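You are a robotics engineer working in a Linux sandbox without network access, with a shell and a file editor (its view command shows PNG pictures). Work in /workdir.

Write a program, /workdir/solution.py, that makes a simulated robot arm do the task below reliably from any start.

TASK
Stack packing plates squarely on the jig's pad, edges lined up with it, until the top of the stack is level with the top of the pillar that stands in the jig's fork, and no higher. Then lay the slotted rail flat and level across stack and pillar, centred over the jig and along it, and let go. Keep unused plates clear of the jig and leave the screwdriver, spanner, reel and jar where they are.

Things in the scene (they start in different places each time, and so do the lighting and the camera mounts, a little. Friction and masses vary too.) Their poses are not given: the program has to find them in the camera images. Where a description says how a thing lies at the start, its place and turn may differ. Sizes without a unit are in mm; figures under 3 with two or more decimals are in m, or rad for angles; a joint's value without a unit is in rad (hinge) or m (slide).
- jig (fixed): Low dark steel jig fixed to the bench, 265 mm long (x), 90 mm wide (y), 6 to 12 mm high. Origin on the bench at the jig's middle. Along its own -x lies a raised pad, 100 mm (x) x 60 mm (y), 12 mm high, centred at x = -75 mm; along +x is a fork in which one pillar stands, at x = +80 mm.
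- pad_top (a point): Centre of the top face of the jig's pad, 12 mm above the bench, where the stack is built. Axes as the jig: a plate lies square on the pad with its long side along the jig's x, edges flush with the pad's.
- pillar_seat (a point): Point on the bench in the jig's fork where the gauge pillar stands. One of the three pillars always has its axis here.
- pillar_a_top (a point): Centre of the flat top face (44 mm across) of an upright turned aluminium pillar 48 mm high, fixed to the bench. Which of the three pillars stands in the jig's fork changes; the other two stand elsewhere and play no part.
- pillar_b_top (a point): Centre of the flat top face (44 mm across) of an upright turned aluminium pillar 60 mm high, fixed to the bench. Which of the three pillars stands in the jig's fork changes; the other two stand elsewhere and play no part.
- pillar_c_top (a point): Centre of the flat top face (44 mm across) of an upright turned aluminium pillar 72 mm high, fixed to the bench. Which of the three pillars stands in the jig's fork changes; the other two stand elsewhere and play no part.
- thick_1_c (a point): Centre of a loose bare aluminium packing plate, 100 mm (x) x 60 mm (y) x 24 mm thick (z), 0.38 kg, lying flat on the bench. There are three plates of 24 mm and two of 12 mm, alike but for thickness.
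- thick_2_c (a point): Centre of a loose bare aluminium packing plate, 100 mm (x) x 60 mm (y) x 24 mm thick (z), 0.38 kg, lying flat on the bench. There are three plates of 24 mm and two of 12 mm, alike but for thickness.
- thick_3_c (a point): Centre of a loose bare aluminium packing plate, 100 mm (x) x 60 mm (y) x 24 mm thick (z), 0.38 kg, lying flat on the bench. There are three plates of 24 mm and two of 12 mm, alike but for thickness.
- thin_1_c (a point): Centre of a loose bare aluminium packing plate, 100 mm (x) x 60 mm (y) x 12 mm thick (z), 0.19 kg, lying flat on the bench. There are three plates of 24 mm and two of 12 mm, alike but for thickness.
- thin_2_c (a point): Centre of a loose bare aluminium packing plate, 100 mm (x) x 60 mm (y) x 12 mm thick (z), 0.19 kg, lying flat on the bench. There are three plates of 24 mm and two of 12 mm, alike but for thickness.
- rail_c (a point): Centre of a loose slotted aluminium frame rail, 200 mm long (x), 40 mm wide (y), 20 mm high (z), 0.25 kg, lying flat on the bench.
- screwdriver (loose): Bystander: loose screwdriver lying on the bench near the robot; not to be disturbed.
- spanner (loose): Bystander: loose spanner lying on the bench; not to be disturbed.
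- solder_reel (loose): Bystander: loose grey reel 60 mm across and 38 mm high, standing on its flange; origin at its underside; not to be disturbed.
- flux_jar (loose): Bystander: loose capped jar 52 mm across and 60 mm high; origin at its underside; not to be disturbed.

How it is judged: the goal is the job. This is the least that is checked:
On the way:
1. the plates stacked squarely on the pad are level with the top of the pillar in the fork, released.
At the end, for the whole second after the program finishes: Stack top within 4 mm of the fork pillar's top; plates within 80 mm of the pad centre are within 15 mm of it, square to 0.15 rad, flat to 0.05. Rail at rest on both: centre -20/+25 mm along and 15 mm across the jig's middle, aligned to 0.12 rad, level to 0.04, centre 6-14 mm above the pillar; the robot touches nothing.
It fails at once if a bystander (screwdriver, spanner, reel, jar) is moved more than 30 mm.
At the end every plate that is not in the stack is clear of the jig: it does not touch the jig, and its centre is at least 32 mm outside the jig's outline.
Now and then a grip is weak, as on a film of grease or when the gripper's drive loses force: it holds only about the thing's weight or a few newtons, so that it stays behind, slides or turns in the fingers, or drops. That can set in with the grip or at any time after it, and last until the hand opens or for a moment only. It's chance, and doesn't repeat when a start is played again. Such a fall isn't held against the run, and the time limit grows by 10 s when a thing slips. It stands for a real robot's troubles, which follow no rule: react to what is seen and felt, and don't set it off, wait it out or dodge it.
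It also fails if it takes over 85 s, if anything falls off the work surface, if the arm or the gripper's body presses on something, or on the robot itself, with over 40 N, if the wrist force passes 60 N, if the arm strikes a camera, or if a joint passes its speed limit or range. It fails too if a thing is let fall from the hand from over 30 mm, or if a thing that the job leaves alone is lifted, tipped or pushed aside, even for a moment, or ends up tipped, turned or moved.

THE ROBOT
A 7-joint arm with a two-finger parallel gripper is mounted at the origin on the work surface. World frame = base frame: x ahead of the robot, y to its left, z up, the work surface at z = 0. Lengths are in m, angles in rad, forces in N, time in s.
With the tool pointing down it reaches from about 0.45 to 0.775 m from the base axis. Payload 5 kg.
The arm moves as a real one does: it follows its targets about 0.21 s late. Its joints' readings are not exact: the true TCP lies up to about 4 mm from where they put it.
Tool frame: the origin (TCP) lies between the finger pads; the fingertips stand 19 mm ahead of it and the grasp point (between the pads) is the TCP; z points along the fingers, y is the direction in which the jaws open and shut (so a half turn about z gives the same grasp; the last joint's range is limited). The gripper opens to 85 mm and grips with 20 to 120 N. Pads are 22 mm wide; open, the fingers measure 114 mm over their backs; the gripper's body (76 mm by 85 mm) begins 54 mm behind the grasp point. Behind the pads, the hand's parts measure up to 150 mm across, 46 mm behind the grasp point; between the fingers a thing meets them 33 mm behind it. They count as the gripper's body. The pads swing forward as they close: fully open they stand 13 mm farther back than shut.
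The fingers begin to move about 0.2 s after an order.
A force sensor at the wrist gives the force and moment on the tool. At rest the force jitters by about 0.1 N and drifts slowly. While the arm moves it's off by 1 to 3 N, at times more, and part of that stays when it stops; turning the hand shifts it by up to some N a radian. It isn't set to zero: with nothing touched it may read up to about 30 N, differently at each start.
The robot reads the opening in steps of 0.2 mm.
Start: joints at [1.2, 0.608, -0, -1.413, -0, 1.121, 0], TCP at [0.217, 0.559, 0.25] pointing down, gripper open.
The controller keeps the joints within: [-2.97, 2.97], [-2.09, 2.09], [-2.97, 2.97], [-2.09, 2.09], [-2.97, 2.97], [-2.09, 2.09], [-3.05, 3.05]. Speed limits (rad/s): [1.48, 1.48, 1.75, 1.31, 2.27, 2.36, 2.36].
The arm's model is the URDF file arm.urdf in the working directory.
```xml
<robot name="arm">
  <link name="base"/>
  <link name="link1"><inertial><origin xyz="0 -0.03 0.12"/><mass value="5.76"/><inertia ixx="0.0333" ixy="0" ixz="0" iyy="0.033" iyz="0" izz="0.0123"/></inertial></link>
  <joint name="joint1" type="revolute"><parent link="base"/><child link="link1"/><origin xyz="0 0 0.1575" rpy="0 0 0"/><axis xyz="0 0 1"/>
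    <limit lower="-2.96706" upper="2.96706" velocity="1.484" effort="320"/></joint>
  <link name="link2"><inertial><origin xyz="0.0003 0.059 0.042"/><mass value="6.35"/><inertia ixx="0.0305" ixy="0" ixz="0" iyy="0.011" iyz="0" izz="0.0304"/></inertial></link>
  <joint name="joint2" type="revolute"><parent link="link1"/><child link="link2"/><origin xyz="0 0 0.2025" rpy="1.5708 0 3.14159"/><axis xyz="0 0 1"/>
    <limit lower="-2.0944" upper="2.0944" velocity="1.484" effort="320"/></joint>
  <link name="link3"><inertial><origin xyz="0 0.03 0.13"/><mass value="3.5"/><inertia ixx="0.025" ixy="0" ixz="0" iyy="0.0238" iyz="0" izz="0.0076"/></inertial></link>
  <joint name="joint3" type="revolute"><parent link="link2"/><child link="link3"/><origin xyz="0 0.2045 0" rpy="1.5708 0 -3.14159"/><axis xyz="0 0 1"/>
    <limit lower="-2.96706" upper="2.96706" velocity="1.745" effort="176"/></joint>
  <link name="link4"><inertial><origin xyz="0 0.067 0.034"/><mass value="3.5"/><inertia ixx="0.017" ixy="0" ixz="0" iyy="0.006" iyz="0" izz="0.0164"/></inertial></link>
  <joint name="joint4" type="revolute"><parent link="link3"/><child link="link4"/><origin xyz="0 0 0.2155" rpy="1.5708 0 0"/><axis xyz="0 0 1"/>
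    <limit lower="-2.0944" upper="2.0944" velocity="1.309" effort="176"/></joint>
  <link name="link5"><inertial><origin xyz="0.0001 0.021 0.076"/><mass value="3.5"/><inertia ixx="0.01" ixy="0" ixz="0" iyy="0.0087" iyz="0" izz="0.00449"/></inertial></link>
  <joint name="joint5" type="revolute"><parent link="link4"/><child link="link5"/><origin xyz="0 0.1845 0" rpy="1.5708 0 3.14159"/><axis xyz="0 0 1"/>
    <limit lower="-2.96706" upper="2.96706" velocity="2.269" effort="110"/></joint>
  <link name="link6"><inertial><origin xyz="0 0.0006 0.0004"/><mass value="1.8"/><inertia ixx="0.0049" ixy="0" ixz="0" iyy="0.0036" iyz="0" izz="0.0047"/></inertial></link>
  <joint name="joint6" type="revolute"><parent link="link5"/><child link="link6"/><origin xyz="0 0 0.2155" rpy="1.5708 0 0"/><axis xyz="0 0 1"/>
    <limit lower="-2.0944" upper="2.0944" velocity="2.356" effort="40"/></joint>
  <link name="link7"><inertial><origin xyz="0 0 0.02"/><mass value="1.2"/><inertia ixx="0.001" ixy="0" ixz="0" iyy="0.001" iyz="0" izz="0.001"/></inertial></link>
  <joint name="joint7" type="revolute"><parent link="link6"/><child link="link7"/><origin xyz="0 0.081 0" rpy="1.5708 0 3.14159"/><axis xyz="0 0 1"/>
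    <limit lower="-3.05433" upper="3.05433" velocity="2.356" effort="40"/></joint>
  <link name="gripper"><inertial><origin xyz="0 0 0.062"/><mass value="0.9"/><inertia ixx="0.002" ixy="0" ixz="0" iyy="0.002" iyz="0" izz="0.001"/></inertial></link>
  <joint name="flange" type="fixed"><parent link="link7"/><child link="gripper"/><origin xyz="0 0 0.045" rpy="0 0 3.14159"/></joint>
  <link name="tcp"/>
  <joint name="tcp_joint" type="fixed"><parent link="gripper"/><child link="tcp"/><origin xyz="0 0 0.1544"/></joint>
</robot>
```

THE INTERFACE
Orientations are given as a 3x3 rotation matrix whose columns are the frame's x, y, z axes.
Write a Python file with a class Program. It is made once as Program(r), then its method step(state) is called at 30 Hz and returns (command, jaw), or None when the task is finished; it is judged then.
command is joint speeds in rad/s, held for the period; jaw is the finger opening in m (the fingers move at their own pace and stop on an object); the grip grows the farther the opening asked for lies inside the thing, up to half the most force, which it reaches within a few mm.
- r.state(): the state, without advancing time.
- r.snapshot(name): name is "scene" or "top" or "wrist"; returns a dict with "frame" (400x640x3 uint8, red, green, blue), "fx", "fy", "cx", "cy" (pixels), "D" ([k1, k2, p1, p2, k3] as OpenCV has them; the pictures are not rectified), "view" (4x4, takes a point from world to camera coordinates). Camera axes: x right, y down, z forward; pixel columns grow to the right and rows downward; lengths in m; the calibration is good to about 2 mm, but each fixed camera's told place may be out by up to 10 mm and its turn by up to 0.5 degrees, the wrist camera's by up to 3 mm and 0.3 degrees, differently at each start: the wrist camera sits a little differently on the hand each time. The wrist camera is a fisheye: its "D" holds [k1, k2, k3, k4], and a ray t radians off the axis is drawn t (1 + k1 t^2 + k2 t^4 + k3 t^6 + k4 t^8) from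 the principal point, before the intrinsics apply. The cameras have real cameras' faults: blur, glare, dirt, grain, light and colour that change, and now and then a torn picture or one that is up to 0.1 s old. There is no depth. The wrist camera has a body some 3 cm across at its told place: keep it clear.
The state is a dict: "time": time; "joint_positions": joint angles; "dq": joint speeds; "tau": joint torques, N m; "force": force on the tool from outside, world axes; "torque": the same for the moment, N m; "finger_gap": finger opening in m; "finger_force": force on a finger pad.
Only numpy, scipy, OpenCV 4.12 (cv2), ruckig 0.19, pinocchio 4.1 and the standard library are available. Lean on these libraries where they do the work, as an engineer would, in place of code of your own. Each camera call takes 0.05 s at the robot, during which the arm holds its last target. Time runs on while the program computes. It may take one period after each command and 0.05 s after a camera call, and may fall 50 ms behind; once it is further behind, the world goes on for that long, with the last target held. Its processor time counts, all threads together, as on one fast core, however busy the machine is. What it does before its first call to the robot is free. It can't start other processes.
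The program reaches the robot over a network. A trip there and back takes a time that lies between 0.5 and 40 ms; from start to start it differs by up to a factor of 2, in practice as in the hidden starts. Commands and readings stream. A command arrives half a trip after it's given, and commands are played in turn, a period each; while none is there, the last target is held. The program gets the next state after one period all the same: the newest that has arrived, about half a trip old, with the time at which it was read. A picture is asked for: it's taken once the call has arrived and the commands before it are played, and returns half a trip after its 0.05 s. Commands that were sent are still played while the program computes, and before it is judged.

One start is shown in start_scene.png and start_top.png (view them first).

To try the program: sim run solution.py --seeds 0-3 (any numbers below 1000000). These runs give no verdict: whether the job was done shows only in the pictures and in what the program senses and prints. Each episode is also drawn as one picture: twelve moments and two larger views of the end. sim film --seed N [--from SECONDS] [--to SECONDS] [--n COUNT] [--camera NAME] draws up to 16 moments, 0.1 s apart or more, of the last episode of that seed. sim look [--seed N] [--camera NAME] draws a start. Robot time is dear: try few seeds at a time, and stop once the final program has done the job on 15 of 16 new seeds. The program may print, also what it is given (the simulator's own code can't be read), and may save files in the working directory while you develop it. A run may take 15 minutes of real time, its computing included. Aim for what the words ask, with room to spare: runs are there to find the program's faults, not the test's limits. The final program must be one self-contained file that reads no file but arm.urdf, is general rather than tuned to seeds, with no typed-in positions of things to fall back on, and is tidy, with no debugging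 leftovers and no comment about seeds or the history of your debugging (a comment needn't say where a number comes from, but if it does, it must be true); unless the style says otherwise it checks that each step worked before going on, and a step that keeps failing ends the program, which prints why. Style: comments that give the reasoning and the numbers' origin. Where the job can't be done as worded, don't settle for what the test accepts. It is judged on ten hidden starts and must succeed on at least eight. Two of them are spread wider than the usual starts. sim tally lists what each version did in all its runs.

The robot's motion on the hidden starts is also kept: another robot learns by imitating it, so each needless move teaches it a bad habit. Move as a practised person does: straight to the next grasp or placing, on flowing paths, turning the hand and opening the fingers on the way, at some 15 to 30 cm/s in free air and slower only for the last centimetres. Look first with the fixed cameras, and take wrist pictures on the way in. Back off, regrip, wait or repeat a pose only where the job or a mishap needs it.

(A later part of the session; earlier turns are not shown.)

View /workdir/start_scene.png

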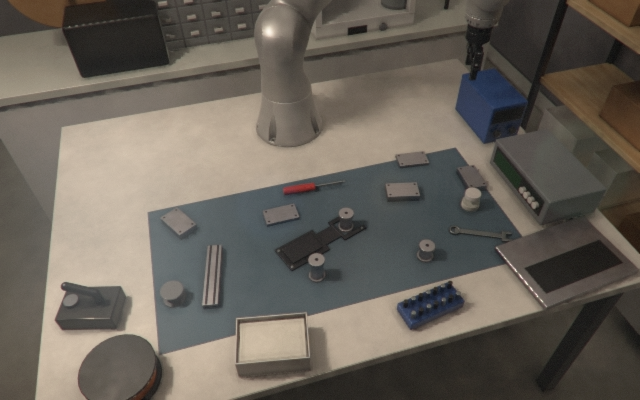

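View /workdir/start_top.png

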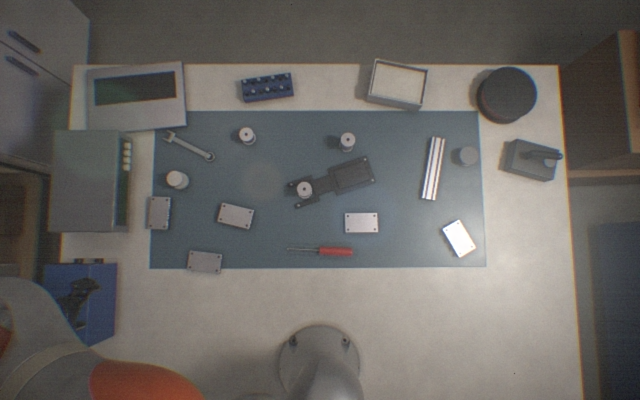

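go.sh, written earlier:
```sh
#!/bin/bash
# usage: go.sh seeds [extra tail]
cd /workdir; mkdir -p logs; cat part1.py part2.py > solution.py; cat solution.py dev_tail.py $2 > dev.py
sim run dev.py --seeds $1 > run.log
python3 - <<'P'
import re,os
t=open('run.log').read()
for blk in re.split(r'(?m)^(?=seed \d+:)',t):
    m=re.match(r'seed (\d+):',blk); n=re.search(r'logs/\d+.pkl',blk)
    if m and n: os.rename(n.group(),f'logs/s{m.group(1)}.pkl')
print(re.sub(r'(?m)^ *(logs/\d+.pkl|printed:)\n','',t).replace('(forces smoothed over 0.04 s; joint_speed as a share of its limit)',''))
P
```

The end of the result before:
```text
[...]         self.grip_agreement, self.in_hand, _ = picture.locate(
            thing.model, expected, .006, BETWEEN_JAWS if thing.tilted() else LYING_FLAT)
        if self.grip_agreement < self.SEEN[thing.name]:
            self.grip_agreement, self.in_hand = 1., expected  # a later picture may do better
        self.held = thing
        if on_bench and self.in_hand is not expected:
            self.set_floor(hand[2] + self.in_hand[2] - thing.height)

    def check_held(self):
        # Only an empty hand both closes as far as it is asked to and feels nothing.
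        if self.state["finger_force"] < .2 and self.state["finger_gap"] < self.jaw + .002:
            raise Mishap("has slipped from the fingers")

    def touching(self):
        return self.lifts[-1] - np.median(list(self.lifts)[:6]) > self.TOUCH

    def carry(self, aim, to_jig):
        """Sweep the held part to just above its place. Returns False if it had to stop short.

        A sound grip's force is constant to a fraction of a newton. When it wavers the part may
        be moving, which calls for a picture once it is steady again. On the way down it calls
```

```bash
cd /workdir && sed -n 1120,1400p solution.py; wc -l solution.py; cat ends.py; sim tally | tail -40
```

```text
        be moving, which calls for a picture once it is steady again. On the way down it calls
        for a stop, lest the fingertips land on top of a part that has just dropped; so does a
        grip that gives way at lift-off, while the part has not far to fall.
        """
        width, start = self.held.size[1], self.hand
        looks = deque([.04] if self.jig.doubt() < .002 else [.07, .035, .02])
        grips, upset = deque(maxlen=4), False
        lifted, relaxed_at, began_firm = False, None, self.state["finger_force"] > self.FIRM
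        for left in self.follow(self.route(aim(), width, .014), aim, self.CREEP):
            yield
            self.check_held()
            now, height = self.state["time"], self.hand[2] - aim()[2]
            lifted |= np.linalg.norm((self.hand - start)[:3]) > .004
            grips.append(self.state["finger_force"])
            # The force changes of its own accord at lift-off, and 0.2 s after the grip is eased.
            if not lifted or (relaxed_at and .17 < now - relaxed_at < .36):
                grips.clear()
            wavers = len(grips) > 1 and np.ptp(grips) > 1.5
            gave_way = began_firm and not relaxed_at and self.state["finger_force"] < self.FIRM
            if wavers and left < .07 and height > .005 and self.velocity[2] < 0:
                return False
            if gave_way and distance(self.hand, start) < .01:
                return False
            upset |= wavers
            due = looks and left < looks[0]
            if due:
                due = looks.popleft() > .03 or self.jig.doubt() > .0015
            if due or (upset and len(grips) == grips.maxlen and not wavers and not relaxed_at):
                picture, _ = self.wrist_picture()
                self.check_grip(picture, upset)
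                upset = False
                grips = deque([grips[-1]] if grips else [], grips.maxlen)
                if due and to_jig and self.jig.doubt() > .0015:
                    self.observe(self.jig, picture)
            if left < .02 and not relaxed_at:
                self.jaw, relaxed_at = width - self.LIGHT_SQUEEZE, now
            if relaxed_at and self.touching():
                break
        return True

    def place(self, thing, to_jig):
        """Carry the held part over, set it down by feel, let go and check where it lies."""
        width = thing.size[1]
        home = facing(thing.home, self.hand[3]) + self.floor * UP

        def aim():
            return compose(self.seat(thing) if to_jig else home, inverse(self.in_hand)) + self.HOVER * UP

        for _ in range(self.TRIES):
            if (yield from self.carry(aim, to_jig)):
                break
            print(f"{self.state['time']:.1f} s: the grip on the {thing.name} wavers.")
            for _ in self.brake():
                yield
                self.check_held()
            self.check_grip(self.wrist_picture()[0], True)
            purchase = fingertip(width) + self.in_hand[2] - self.floor / 2
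            raised = self.target[2] + self.in_hand[2] - thing.pose[2]
            if purchase < .003 and raised < .015 and distance(self.target, thing.pose) < .03:
                raise Mishap("has slid to the fingertips while barely lifted")
        else:
            raise Failure(f"the grip on the {thing.name} will not hold steady")

        # No deeper than the fingertips allow: a greasy part would slide up without being felt.
        lowest = aim()[2] - self.HOVER - (self.TIP_GAP - .001)
        while not self.touching() and self.target[2] > lowest:
            self.target = self.target - self.CREEP * DT * UP
            yield
            self.check_held()
        touched = self.touching()
        if touched:  # take back the target's lead on the arm, or the force keeps growing
            self.target = self.target + (self.hand[2] - self.target[2]) * UP

        self.jaw, self.held = width + .018, None
        yield from self.wait(lambda: self.state["finger_gap"] > width + .003, 1.)
        picture, hand = self.wrist_picture()
        thing.pose = compose(hand, self.in_hand) * FLAT
        thing.cov = np.diag(pose(.001, .001, .001, .01, 1e-5, 1e-5) ** 2)
        seen = self.measure(thing, picture, .012, .55)
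        if to_jig and thing is not self.rail:
            picture.blocks.append(thing.block(thing.pose))
            self.observe(self.jig, picture)
            if not self.stack:
                self.check_pillar(picture)
        if not (seen or touched):
            raise Mishap("was neither felt nor seen to land")
        if to_jig and not self.seated(thing):
            lies_level = seen and abs(thing.pose[2] - self.seat(thing)[2]) < .004
            raise Mishap("does not lie as it should", lost=not lies_level)

    def recover(self, thing):
        """Stop, open the hand and find out where the part has got to."""
        spot = self.hand if self.held else thing.pose
        self.jaw, self.held = min(.085, thing.size[1] + .025), None
        yield from self.brake()
        yield from self.wait(lambda: self.state["finger_gap"] > self.jaw - .004, 1.)
        yield from self.wait(self.caught_up, 1.)
        if self.find(thing, spot, .72):
            return
        for z, least_agreement in ((.14, .6), (.19, .5)):  # from higher up the hand hides less of the bench
            lookout = pose(*spot[:2], max(z, self.level() + z - .05), self.target[3])
            yield from self.go(self.route(lookout, self.jaw, 0.))
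            if self.find(thing, spot, least_agreement):
                return
        if not thing.handled:  # then it still lies where the fixed cameras saw it
            thing.in_glare = True
        elif thing is self.rail or distance(spot, self.jig.pose) < .2:
            raise Failure(f"the {thing.name} cannot be found lying face up")
        else:  # it is lost well away from the jig: keep off that area and use a spare
            self.plates.remove(thing)
            self.plan.draw(self.plan.clutter, spot * FLAT, (.16, .16), TALLEST_BYSTANDER)
1230 solution.py
import sys,glob,cv2,numpy as np
ims=[]
for s in sys.argv[1:]:
    f=max(glob.glob(f'pics/film_*_{s}.png'),key=lambda f:int(f.split('_')[1]));im=cv2.imread(f)
    a=cv2.resize(im[450+50:450+190,900+70:900+250],(480,373),interpolation=cv2.INTER_CUBIC)
    b=cv2.resize(im[675+120:675+320,240:380],(261,373),interpolation=cv2.INTER_CUBIC)
    o=np.hstack([a[:,60:420],b]);cv2.putText(o,s,(5,20),0,.7,(0,0,255),2);ims.append(o)
while len(ims)%3: ims.append(ims[0]*0)
cv2.imwrite('a.png',np.vstack([np.hstack(ims[i:i+3]) for i in range(0,len(ims),3)]))
versions 1-7: 64 runs
version 8, dev.py: 4 runs, on seeds 0-2,7; peak wrist force 37 N, highest fall 0 mm, largest shift of a thing to be left alone 0 mm
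version 9, dev.py: 6 runs, on seeds 16-21; peak wrist force 40 N, highest fall 13 mm, largest shift of a thing to be left alone 0 mm
version 10, dev.py: 1 runs, on seeds 20; peak wrist force 27 N, highest fall 21 mm, largest shift of a thing to be left alone 0 mm
version 11, dev.py: 2 runs, on seeds 22-23; peak wrist force 32 N, highest fall 28 mm, largest shift of a thing to be left alone 0 mm
version 12, dev.py: 2 runs, on seeds 24-25; peak wrist force 68 N, highest fall 61 mm, largest shift of a thing to be left alone 0 mm
version 13, dev.py: 1 runs, on seeds 25; peak wrist force 31 N, highest fall 52 mm, largest shift of a thing to be left alone 0 mm
version 14, dev.py: 1 runs, on seeds 24; peak wrist force 29 N, highest fall 14 mm, largest shift of a thing to be left alone 0 mm
version 15, dev.py: 6 runs, on seeds 20,102,107,113,118,121; peak wrist force 81 N, highest fall 0 mm, largest shift of a thing to be left alone 0 mm
version 16, dev.py: 1 runs, on seeds 102; peak wrist force 38 N, highest fall 0 mm, largest shift of a thing to be left alone 0 mm
version 17, dev.py: 3 runs, on seeds 26-28; peak wrist force 28 N, highest fall 19 mm, largest shift of a thing to be left alone 0 mm
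version 18, solution.py: 8 runs, on seeds 500-507; peak wrist force 40 N, highest fall 0 mm, largest shift of a thing to be left alone 0 mm
version 19, dev.py: 2 runs, on seeds 16,22; peak wrist force 25 N, highest fall 0 mm, largest shift of a thing to be left alone 0 mm
The program as it stands hasn't run.
```

```bash
cd /workdir && sim run solution.py --seeds 600-607 2>&1 | tail -70; python3 ends.py 600 601 602 603 604 605 606 607
```

View /workdir/a.png

```text
seed 600: ran (23.05 s, 0.8 s of it while the program computed)
  peaks (forces smoothed over 0.04 s; joint_speed as a share of its limit): {'wrist_N': 22.97, 'joint_speed': 0.62}
  printed:
    16.0 s: the grip on the rail wavers.
    16.2 s: the rail has shifted in the fingers.
    16.2 s: the rail has slid to the fingertips while barely lifted.
    Done: 24 + 24 mm of plates for the 60 mm pillar, and the rail; all seen within 2.2 mm of their places.
seed 601: ran (25.74 s, 0.78 s of it while the program computed)
  peaks (forces smoothed over 0.04 s; joint_speed as a share of its limit): {'wrist_N': 19.78, 'joint_speed': 0.6}
  printed:
    4.2 s: the grip on the plate wavers.
    4.4 s: the plate has shifted in the fingers.
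    4.4 s: the plate has slid to the fingertips while barely lifted.
    13.0 s: the grip on the plate wavers.
    18.9 s: the grip on the rail wavers.
    18.9 s: the rail has slipped from the fingers.
    Done: 24 + 12 mm of plates for the 48 mm pillar, and the rail; all seen within 1.2 mm of their places.
seed 602: ran (19.62 s, 0.63 s of it while the program computed)
  peaks (forces smoothed over 0.04 s; joint_speed as a share of its limit): {'wrist_N': 22.33, 'joint_speed': 0.63}
  printed:
    Done: 24 + 24 mm of plates for the 60 mm pillar, and the rail; all seen within 0.7 mm of their places.
seed 603: ran (25.49 s, 0.72 s of it while the program computed)
  peaks (forces smoothed over 0.04 s; joint_speed as a share of its limit): {'wrist_N': 27.72, 'joint_speed': 0.5}
  printed:
    5.5 s: the plate has shifted in the fingers.
    Done: 24 + 12 + 24 mm of plates for the 72 mm pillar, and the rail; all seen within 1.0 mm of their places.
seed 604: ran (24.41 s, 0.92 s of it while the program computed)
  peaks (forces smoothed over 0.04 s; joint_speed as a share of its limit): {'wrist_N': 21.45, 'joint_speed': 0.64}
  printed:
    10.2 s: the grip on the plate wavers.
    10.4 s: the plate has shifted in the fingers.
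    10.4 s: the plate has slid to the fingertips while barely lifted.
    17.3 s: the grip on the rail wavers.
    17.6 s: the rail has shifted in the fingers.
    17.6 s: the rail has slid to the fingertips while barely lifted.
    Done: 24 + 24 mm of plates for the 60 mm pillar, and the rail; all seen within 2.7 mm of their places.
seed 605: ran (22.43 s, 0.68 s of it while the program computed)
  peaks (forces smoothed over 0.04 s; joint_speed as a share of its limit): {'wrist_N': 23.47, 'joint_speed': 0.65}
  printed:
    Done: 24 + 24 mm of plates for the 60 mm pillar, and the rail; all seen within 0.8 mm of their places.
seed 606: ran (20.78 s, 0.66 s of it while the program computed)
  peaks (forces smoothed over 0.04 s; joint_speed as a share of its limit): {'wrist_N': 21.27, 'joint_speed': 0.65}
  printed:
    Done: 24 + 24 mm of plates for the 60 mm pillar, and the rail; all seen within 0.6 mm of their places.
seed 607: ran (26.23 s, 0.72 s of it while the program computed)
  peaks (forces smoothed over 0.04 s; joint_speed as a share of its limit): {'wrist_N': 19.92, 'joint_speed': 0.64}
  printed:
    Done: 24 + 24 + 12 mm of plates for the 72 mm pillar, and the rail; all seen within 0.6 mm of their places.
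seed 600 drawn, picture: /workdir/pics/film_109_600.png
seed 601 drawn, picture: /workdir/pics/film_109_601.png
seed 602 drawn, picture: /workdir/pics/film_109_602.png
seed 603 drawn, picture: /workdir/pics/film_109_603.png
seed 604 drawn, picture: /workdir/pics/film_109_604.png
seed 605 drawn, picture: /workdir/pics/film_109_605.png
seed 606 drawn, picture: /workdir/pics/film_109_606.png
seed 607 drawn, picture: /workdir/pics/film_109_607.png
8 run
```

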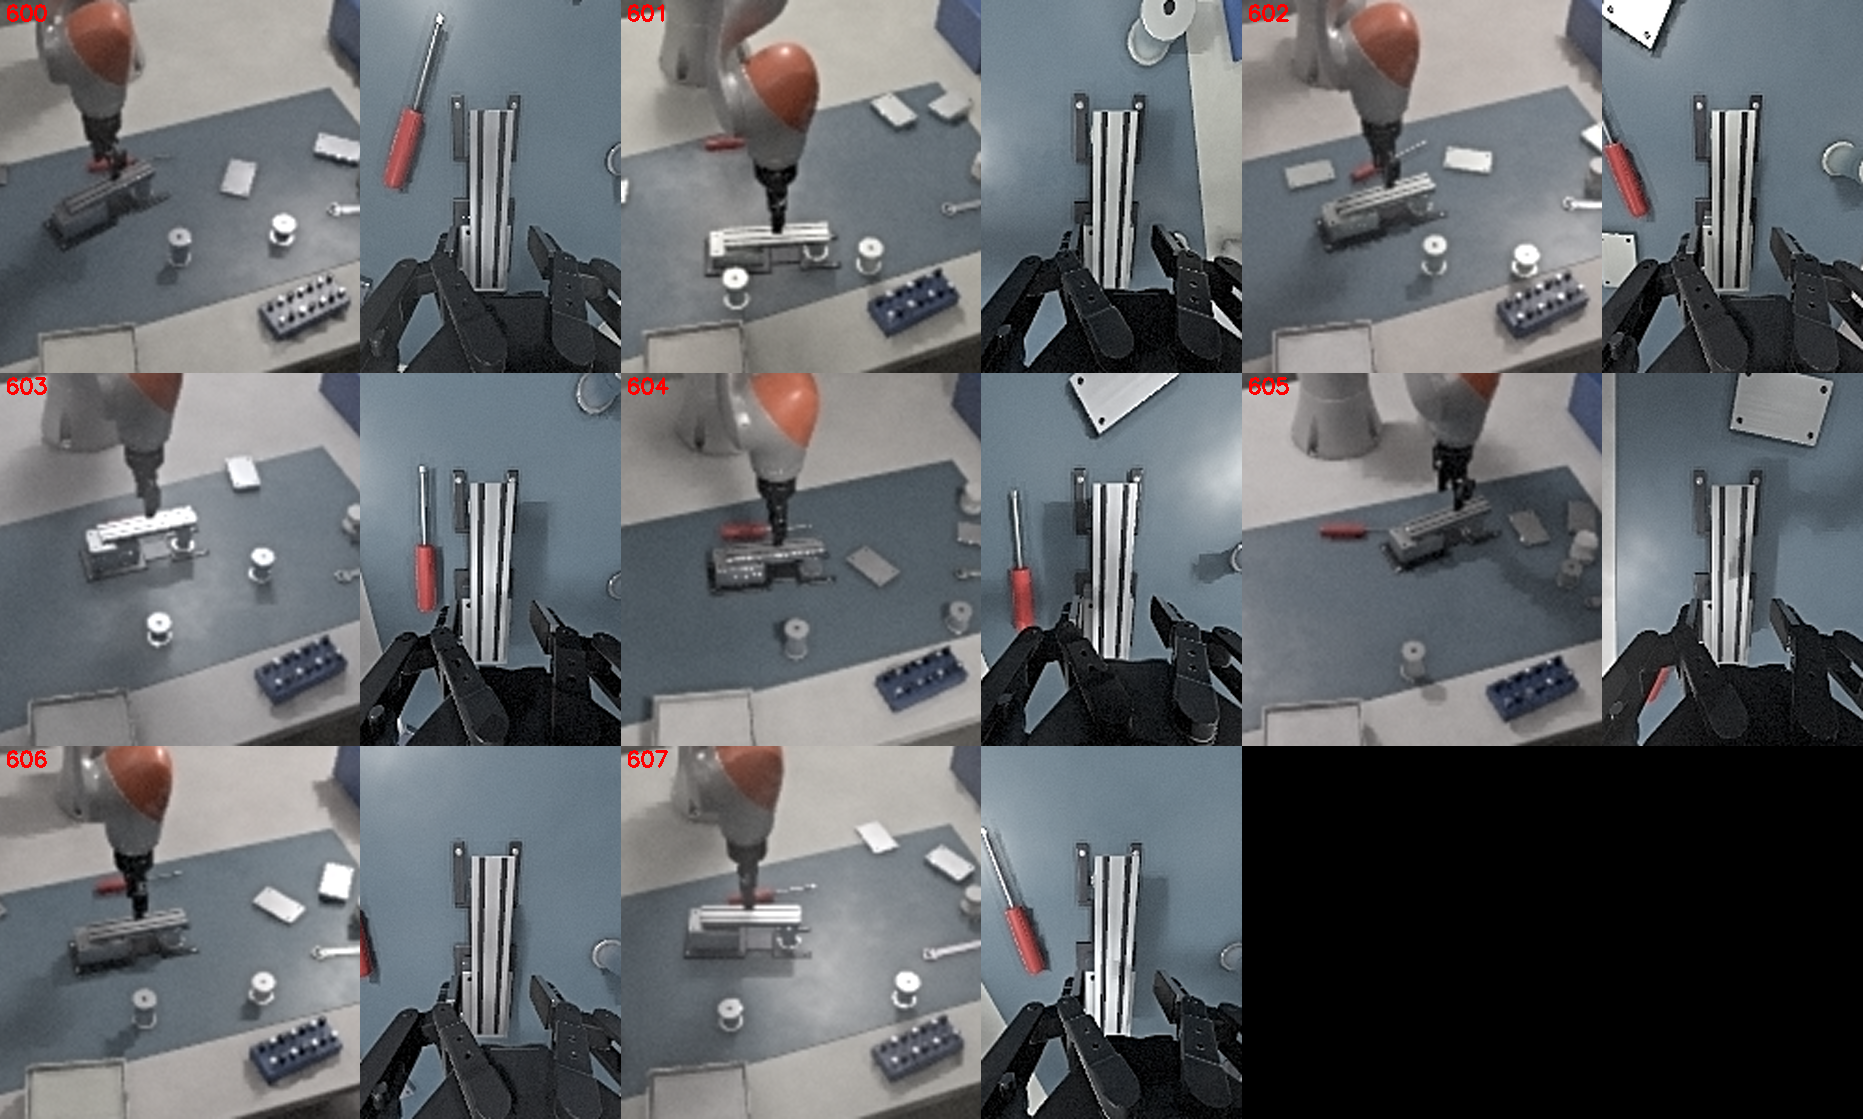

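```bash
cd /workdir && sim film --seed 604 --from 9.2 --to 11.0 --n 12 --camera wrist; cat go.sh; cat lg.py; sim tally | tail -3
```

```text
picture: /workdir/pics/part_0_604.png
#!/bin/bash
# usage: go.sh seeds [extra tail]
cd /workdir; mkdir -p logs; cat part1.py part2.py > solution.py; cat solution.py dev_tail.py $2 > dev.py
sim run dev.py --seeds $1 > run.log
python3 - <<'P'
import re,os
t=open('run.log').read()
for blk in re.split(r'(?m)^(?=seed \d+:)',t):
    m=re.match(r'seed (\d+):',blk); n=re.search(r'logs/\d+.pkl',blk)
    if m and n: os.rename(n.group(),f'logs/s{m.group(1)}.pkl')
print(re.sub(r'(?m)^ *(logs/\d+.pkl|printed:)\n','',t).replace('(forces smoothed over 0.04 s; joint_speed as a share of its limit)',''))
P
import pickle,sys,numpy as np
np.set_printoptions(precision=4,suppress=True,linewidth=200)
def read(s):
    f=open(f'logs/s{s}.pkl','rb');o=[]
    while True:
        try:o.append(pickle.load(f))
        except Exception:return o
if __name__=='__main__':
  s,a,b=sys.argv[1],float(sys.argv[2]),float(sys.argv[3]);n=int(sys.argv[4]) if len(sys.argv)>4 else 1;prev=None;k=0
  for r in read(s):
    if r[0]=='pic':
        if a<r[3]<b: print('  PIC')
    else:
        _,st,tg,h,j,c=r;k+=1
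        if a<st['time']<b and k%n==0: print('%.2f'%st['time'],(tg[:3]*1000).round(1),(h[:3]*1000).round(1),'v %.0f'%(1000*np.linalg.norm(h[:3]-prev[1][:3])/(st['time']-prev[0]+1e-9)),'Fz %.1f'%st['force'][2],'jaw %.1f gap %.1f ff %.1f cpu %.0f'%(j*1e3,st['finger_gap']*1e3,st['finger_force'],c*1e3))
        prev=st['time'],h
version 18, solution.py: 8 runs, on seeds 500-507; peak wrist force 40 N, highest fall 0 mm, largest shift of a thing to be left alone 0 mm
version 19, dev.py: 2 runs, on seeds 16,22; peak wrist force 25 N, highest fall 0 mm, largest shift of a thing to be left alone 0 mm
version 20, solution.py as it stands: 8 runs, on seeds 600-607; peak wrist force 28 N, highest fall 2 mm, largest shift of a thing to be left alone 0 mm
```

View /workdir/pics/part_0_604.png

```bash
cd /workdir && ./go.sh 601,604
```

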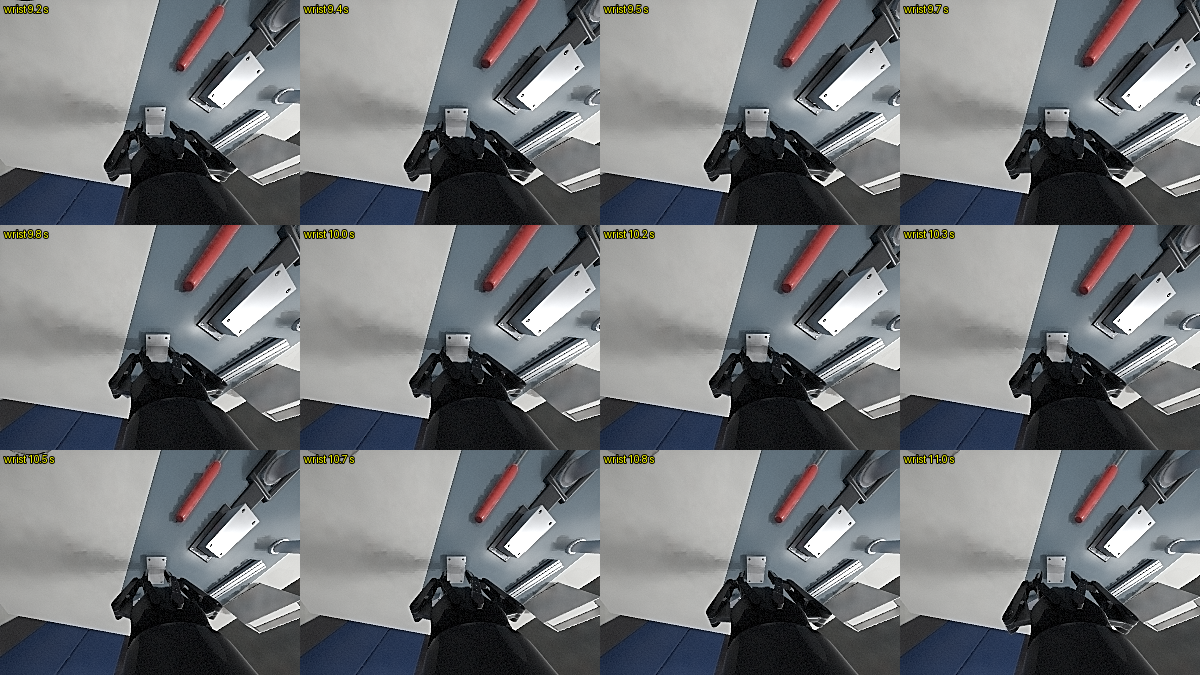

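```text
seed 601: ran (20.24 s, 0.69 s of it while the program computed)
  peaks : {'wrist_N': 18.65, 'joint_speed': 0.6}
    0.00 pillar 0.048 jig [ 0.6576 -0.0376  1.2987] [(0.012, 0.55, -0.41), (0.012, 0.39, -0.33), (0.024, 0.5, 0.39), (0.024, 0.37, 0.36), (0.024, 0.39, 0.5)]
    0.00 pick plate 0.024 [0.5  0.39 1.16] open 0.08 cost 0.00
    3.92  held 0.92 [ 0.6 -1.6  3.5  5.8  0.1  0. ] floor -1.4 z 19.1
    6.38  obs jig True 0.69 meas [ 0.7 -4.1 -1.1  5.6] doubt 1.4 z 0.076
    7.58  placed err [ 0.5 -0.3  0.6  1.3] touch dz -0.1 Fmax 20
    7.58 pick plate 0.012 [ 0.55 -0.41  0.94] open 0.08 cost 0.00
    9.28  obs plate True 0.87 meas [-1.6 -4.1 -0.7 -4.4] doubt 1.4 z 0.079
    10.37  held 0.89 [-2.  -1.4 -7.8  0.2  0.  -0. ] floor -1.1 z 18.7
    13.19  placed err [-0.1 -0.1  0.6 -0.8] touch dz -0.2 Fmax 17
    13.19 pick rail 0.02 [ 0.48 -0.15  1.54] open 0.06 cost 0.00
    15.53  held 0.88 [-0.8 -1.5 -3.5 -4.8 -0.   0. ] floor -1.3 z 22.1
    17.94  placed err [-0.4 -0.3  0.6  1.3] touch dz 0.4 Fmax 18
    Done: 24 + 12 mm of plates for the 48 mm pillar, and the rail; all seen within 0.5 mm of their places.
seed 604: ran (19.68 s, 0.78 s of it while the program computed)
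  peaks : {'wrist_N': 21.24, 'joint_speed': 0.64}
    0.00 pillar 0.06 jig [ 0.521  -0.0203  1.4176] [(0.012, 0.57, 0.19), (0.024, 0.38, -0.26), (0.024, 0.47, 0.32), (0.024, 0.37, -0.45), (0.012, 0.55, 0.45)]
    0.00 pick plate 0.024 [0.47 0.32 0.36] open 0.08 cost 0.00
    2.92  obs plate True 0.88 meas [  2.3  -3.9  -2.5 -10.8] doubt 1.4 z 0.102
    4.04  held 0.90 [ 0.8 -1.6  1.5  1.4  0.1  0. ] floor -3.6 z 18.8
    7.42  placed err [ 0.6  0.7  0.4 -5.1] touch dz -0.3 Fmax 23
    7.42 pick plate 0.024 [ 0.39 -0.26  1.94] open 0.08 cost 0.00
    9.86  held 0.90 [-1.7 -1.5  3.1 -4.   0.  -0. ] floor -3.5 z 17.4
    12.28  placed err [-0.3 -0.1  0.2  4.5] touch dz 0.1 Fmax 23
    12.28 pick rail 0.02 [ 0.67 -0.2   1.32] open 0.06 cost 0.00
    14.74  held 0.90 [ 0.2 -1.5 -4.4  3.7 -0.  -0. ] floor -3.3 z 21.1
    17.38  placed err [-0.3 -0.1  0.3 -1.1] touch dz -0.6 Fmax 20
    Done: 24 + 24 mm of plates for the 60 mm pillar, and the rail; all seen within 0.8 mm of their places.
seed 601 drawn, picture: /workdir/pics/film_111_601.png
seed 604 drawn, picture: /workdir/pics/film_111_604.png
2 run
```

```bash
cd /workdir && sim run solution.py --seeds 608-615 2>&1 | grep -v drawn | tail -70; python3 ends.py 608 609 610 611 612 613 614 615; sim tally | tail -4
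```

View /workdir/a.png

```text
seed 608: ran (25.97 s, 0.61 s of it while the program computed)
  peaks (forces smoothed over 0.04 s; joint_speed as a share of its limit): {'wrist_N': 25.37, 'joint_speed': 0.49}
  printed:
    Done: 12 + 24 + 24 mm of plates for the 72 mm pillar, and the rail; all seen within 2.7 mm of their places.
seed 609: ran (20.37 s, 0.77 s of it while the program computed)
  peaks (forces smoothed over 0.04 s; joint_speed as a share of its limit): {'wrist_N': 25.93, 'joint_speed': 0.56}
  printed:
    Done: 24 + 24 mm of plates for the 60 mm pillar, and the rail; all seen within 0.6 mm of their places.
seed 610: ran (21.24 s, 0.65 s of it while the program computed)
  peaks (forces smoothed over 0.04 s; joint_speed as a share of its limit): {'wrist_N': 19.74, 'joint_speed': 0.57}
  printed:
    Done: 12 + 24 mm of plates for the 48 mm pillar, and the rail; all seen within 0.5 mm of their places.
seed 611: ran (20.18 s, 0.91 s of it while the program computed)
  peaks (forces smoothed over 0.04 s; joint_speed as a share of its limit): {'wrist_N': 20.9, 'joint_speed': 0.61}
  printed:
    16.4 s: the grip on the rail wavers.
    Done: 24 + 24 mm of plates for the 60 mm pillar, and the rail; all seen within 0.8 mm of their places.
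seed 612: ran (26.05 s, 0.73 s of it while the program computed)
  peaks (forces smoothed over 0.04 s; joint_speed as a share of its limit): {'wrist_N': 27.83, 'joint_speed': 0.65}
  printed:
    Done: 24 + 12 + 24 mm of plates for the 72 mm pillar, and the rail; all seen within 0.3 mm of their places.
seed 613: ran (20.9 s, 0.77 s of it while the program computed)
  peaks (forces smoothed over 0.04 s; joint_speed as a share of its limit): {'wrist_N': 22.79, 'joint_speed': 0.61}
  printed:
    Done: 24 + 12 mm of plates for the 48 mm pillar, and the rail; all seen within 0.6 mm of their places.
seed 614: ran (26.84 s, 0.58 s of it while the program computed)
  peaks (forces smoothed over 0.04 s; joint_speed as a share of its limit): {'wrist_N': 29.78, 'joint_speed': 0.64}
  printed:
    22.7 s: the grip on the rail wavers.
    22.9 s: the rail has shifted in the fingers.
    Done: 12 + 24 + 24 mm of plates for the 72 mm pillar, and the rail; all seen within 0.9 mm of their places.
seed 615: ran (26.9 s, 0.63 s of it while the program computed)
  peaks (forces smoothed over 0.04 s; joint_speed as a share of its limit): {'wrist_N': 28.97, 'joint_speed': 0.64}
  printed:
    Done: 24 + 12 + 24 mm of plates for the 72 mm pillar, and the rail; all seen within 0.4 mm of their places.
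8 run
version 17, dev.py: 3 runs, on seeds 26-28; peak wrist force 28 N, highest fall 19 mm, largest shift of a thing to be left alone 0 mm
version 18, solution.py: 8 runs, on seeds 500-507; peak wrist force 40 N, highest fall 0 mm, largest shift of a thing to be left alone 0 mm
version 19, dev.py: 4 runs, on seeds 16,22,601,604; peak wrist force 25 N, highest fall 0 mm, largest shift of a thing to be left alone 0 mm
version 20, solution.py as it stands: 16 runs, on seeds 600-615; peak wrist force 30 N, highest fall 2 mm, largest shift of a thing to be left alone 0 mm
```

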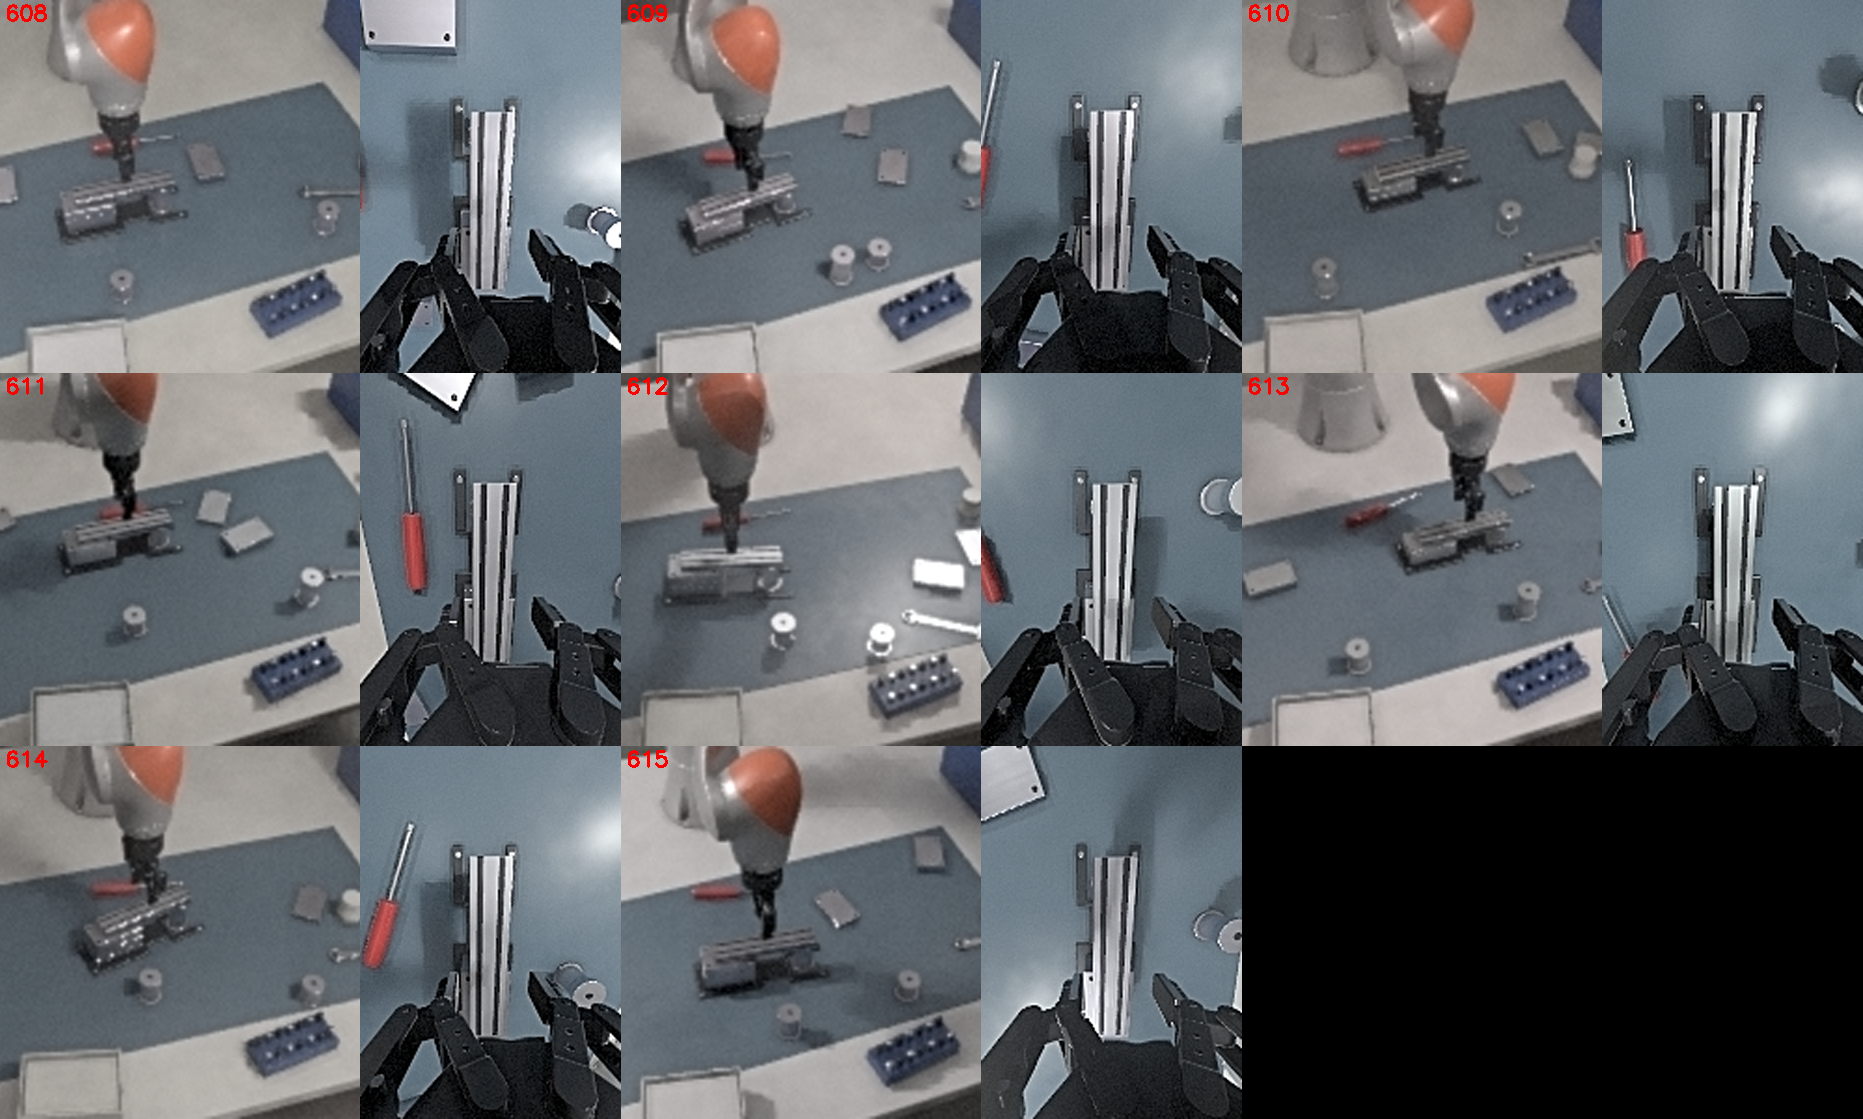

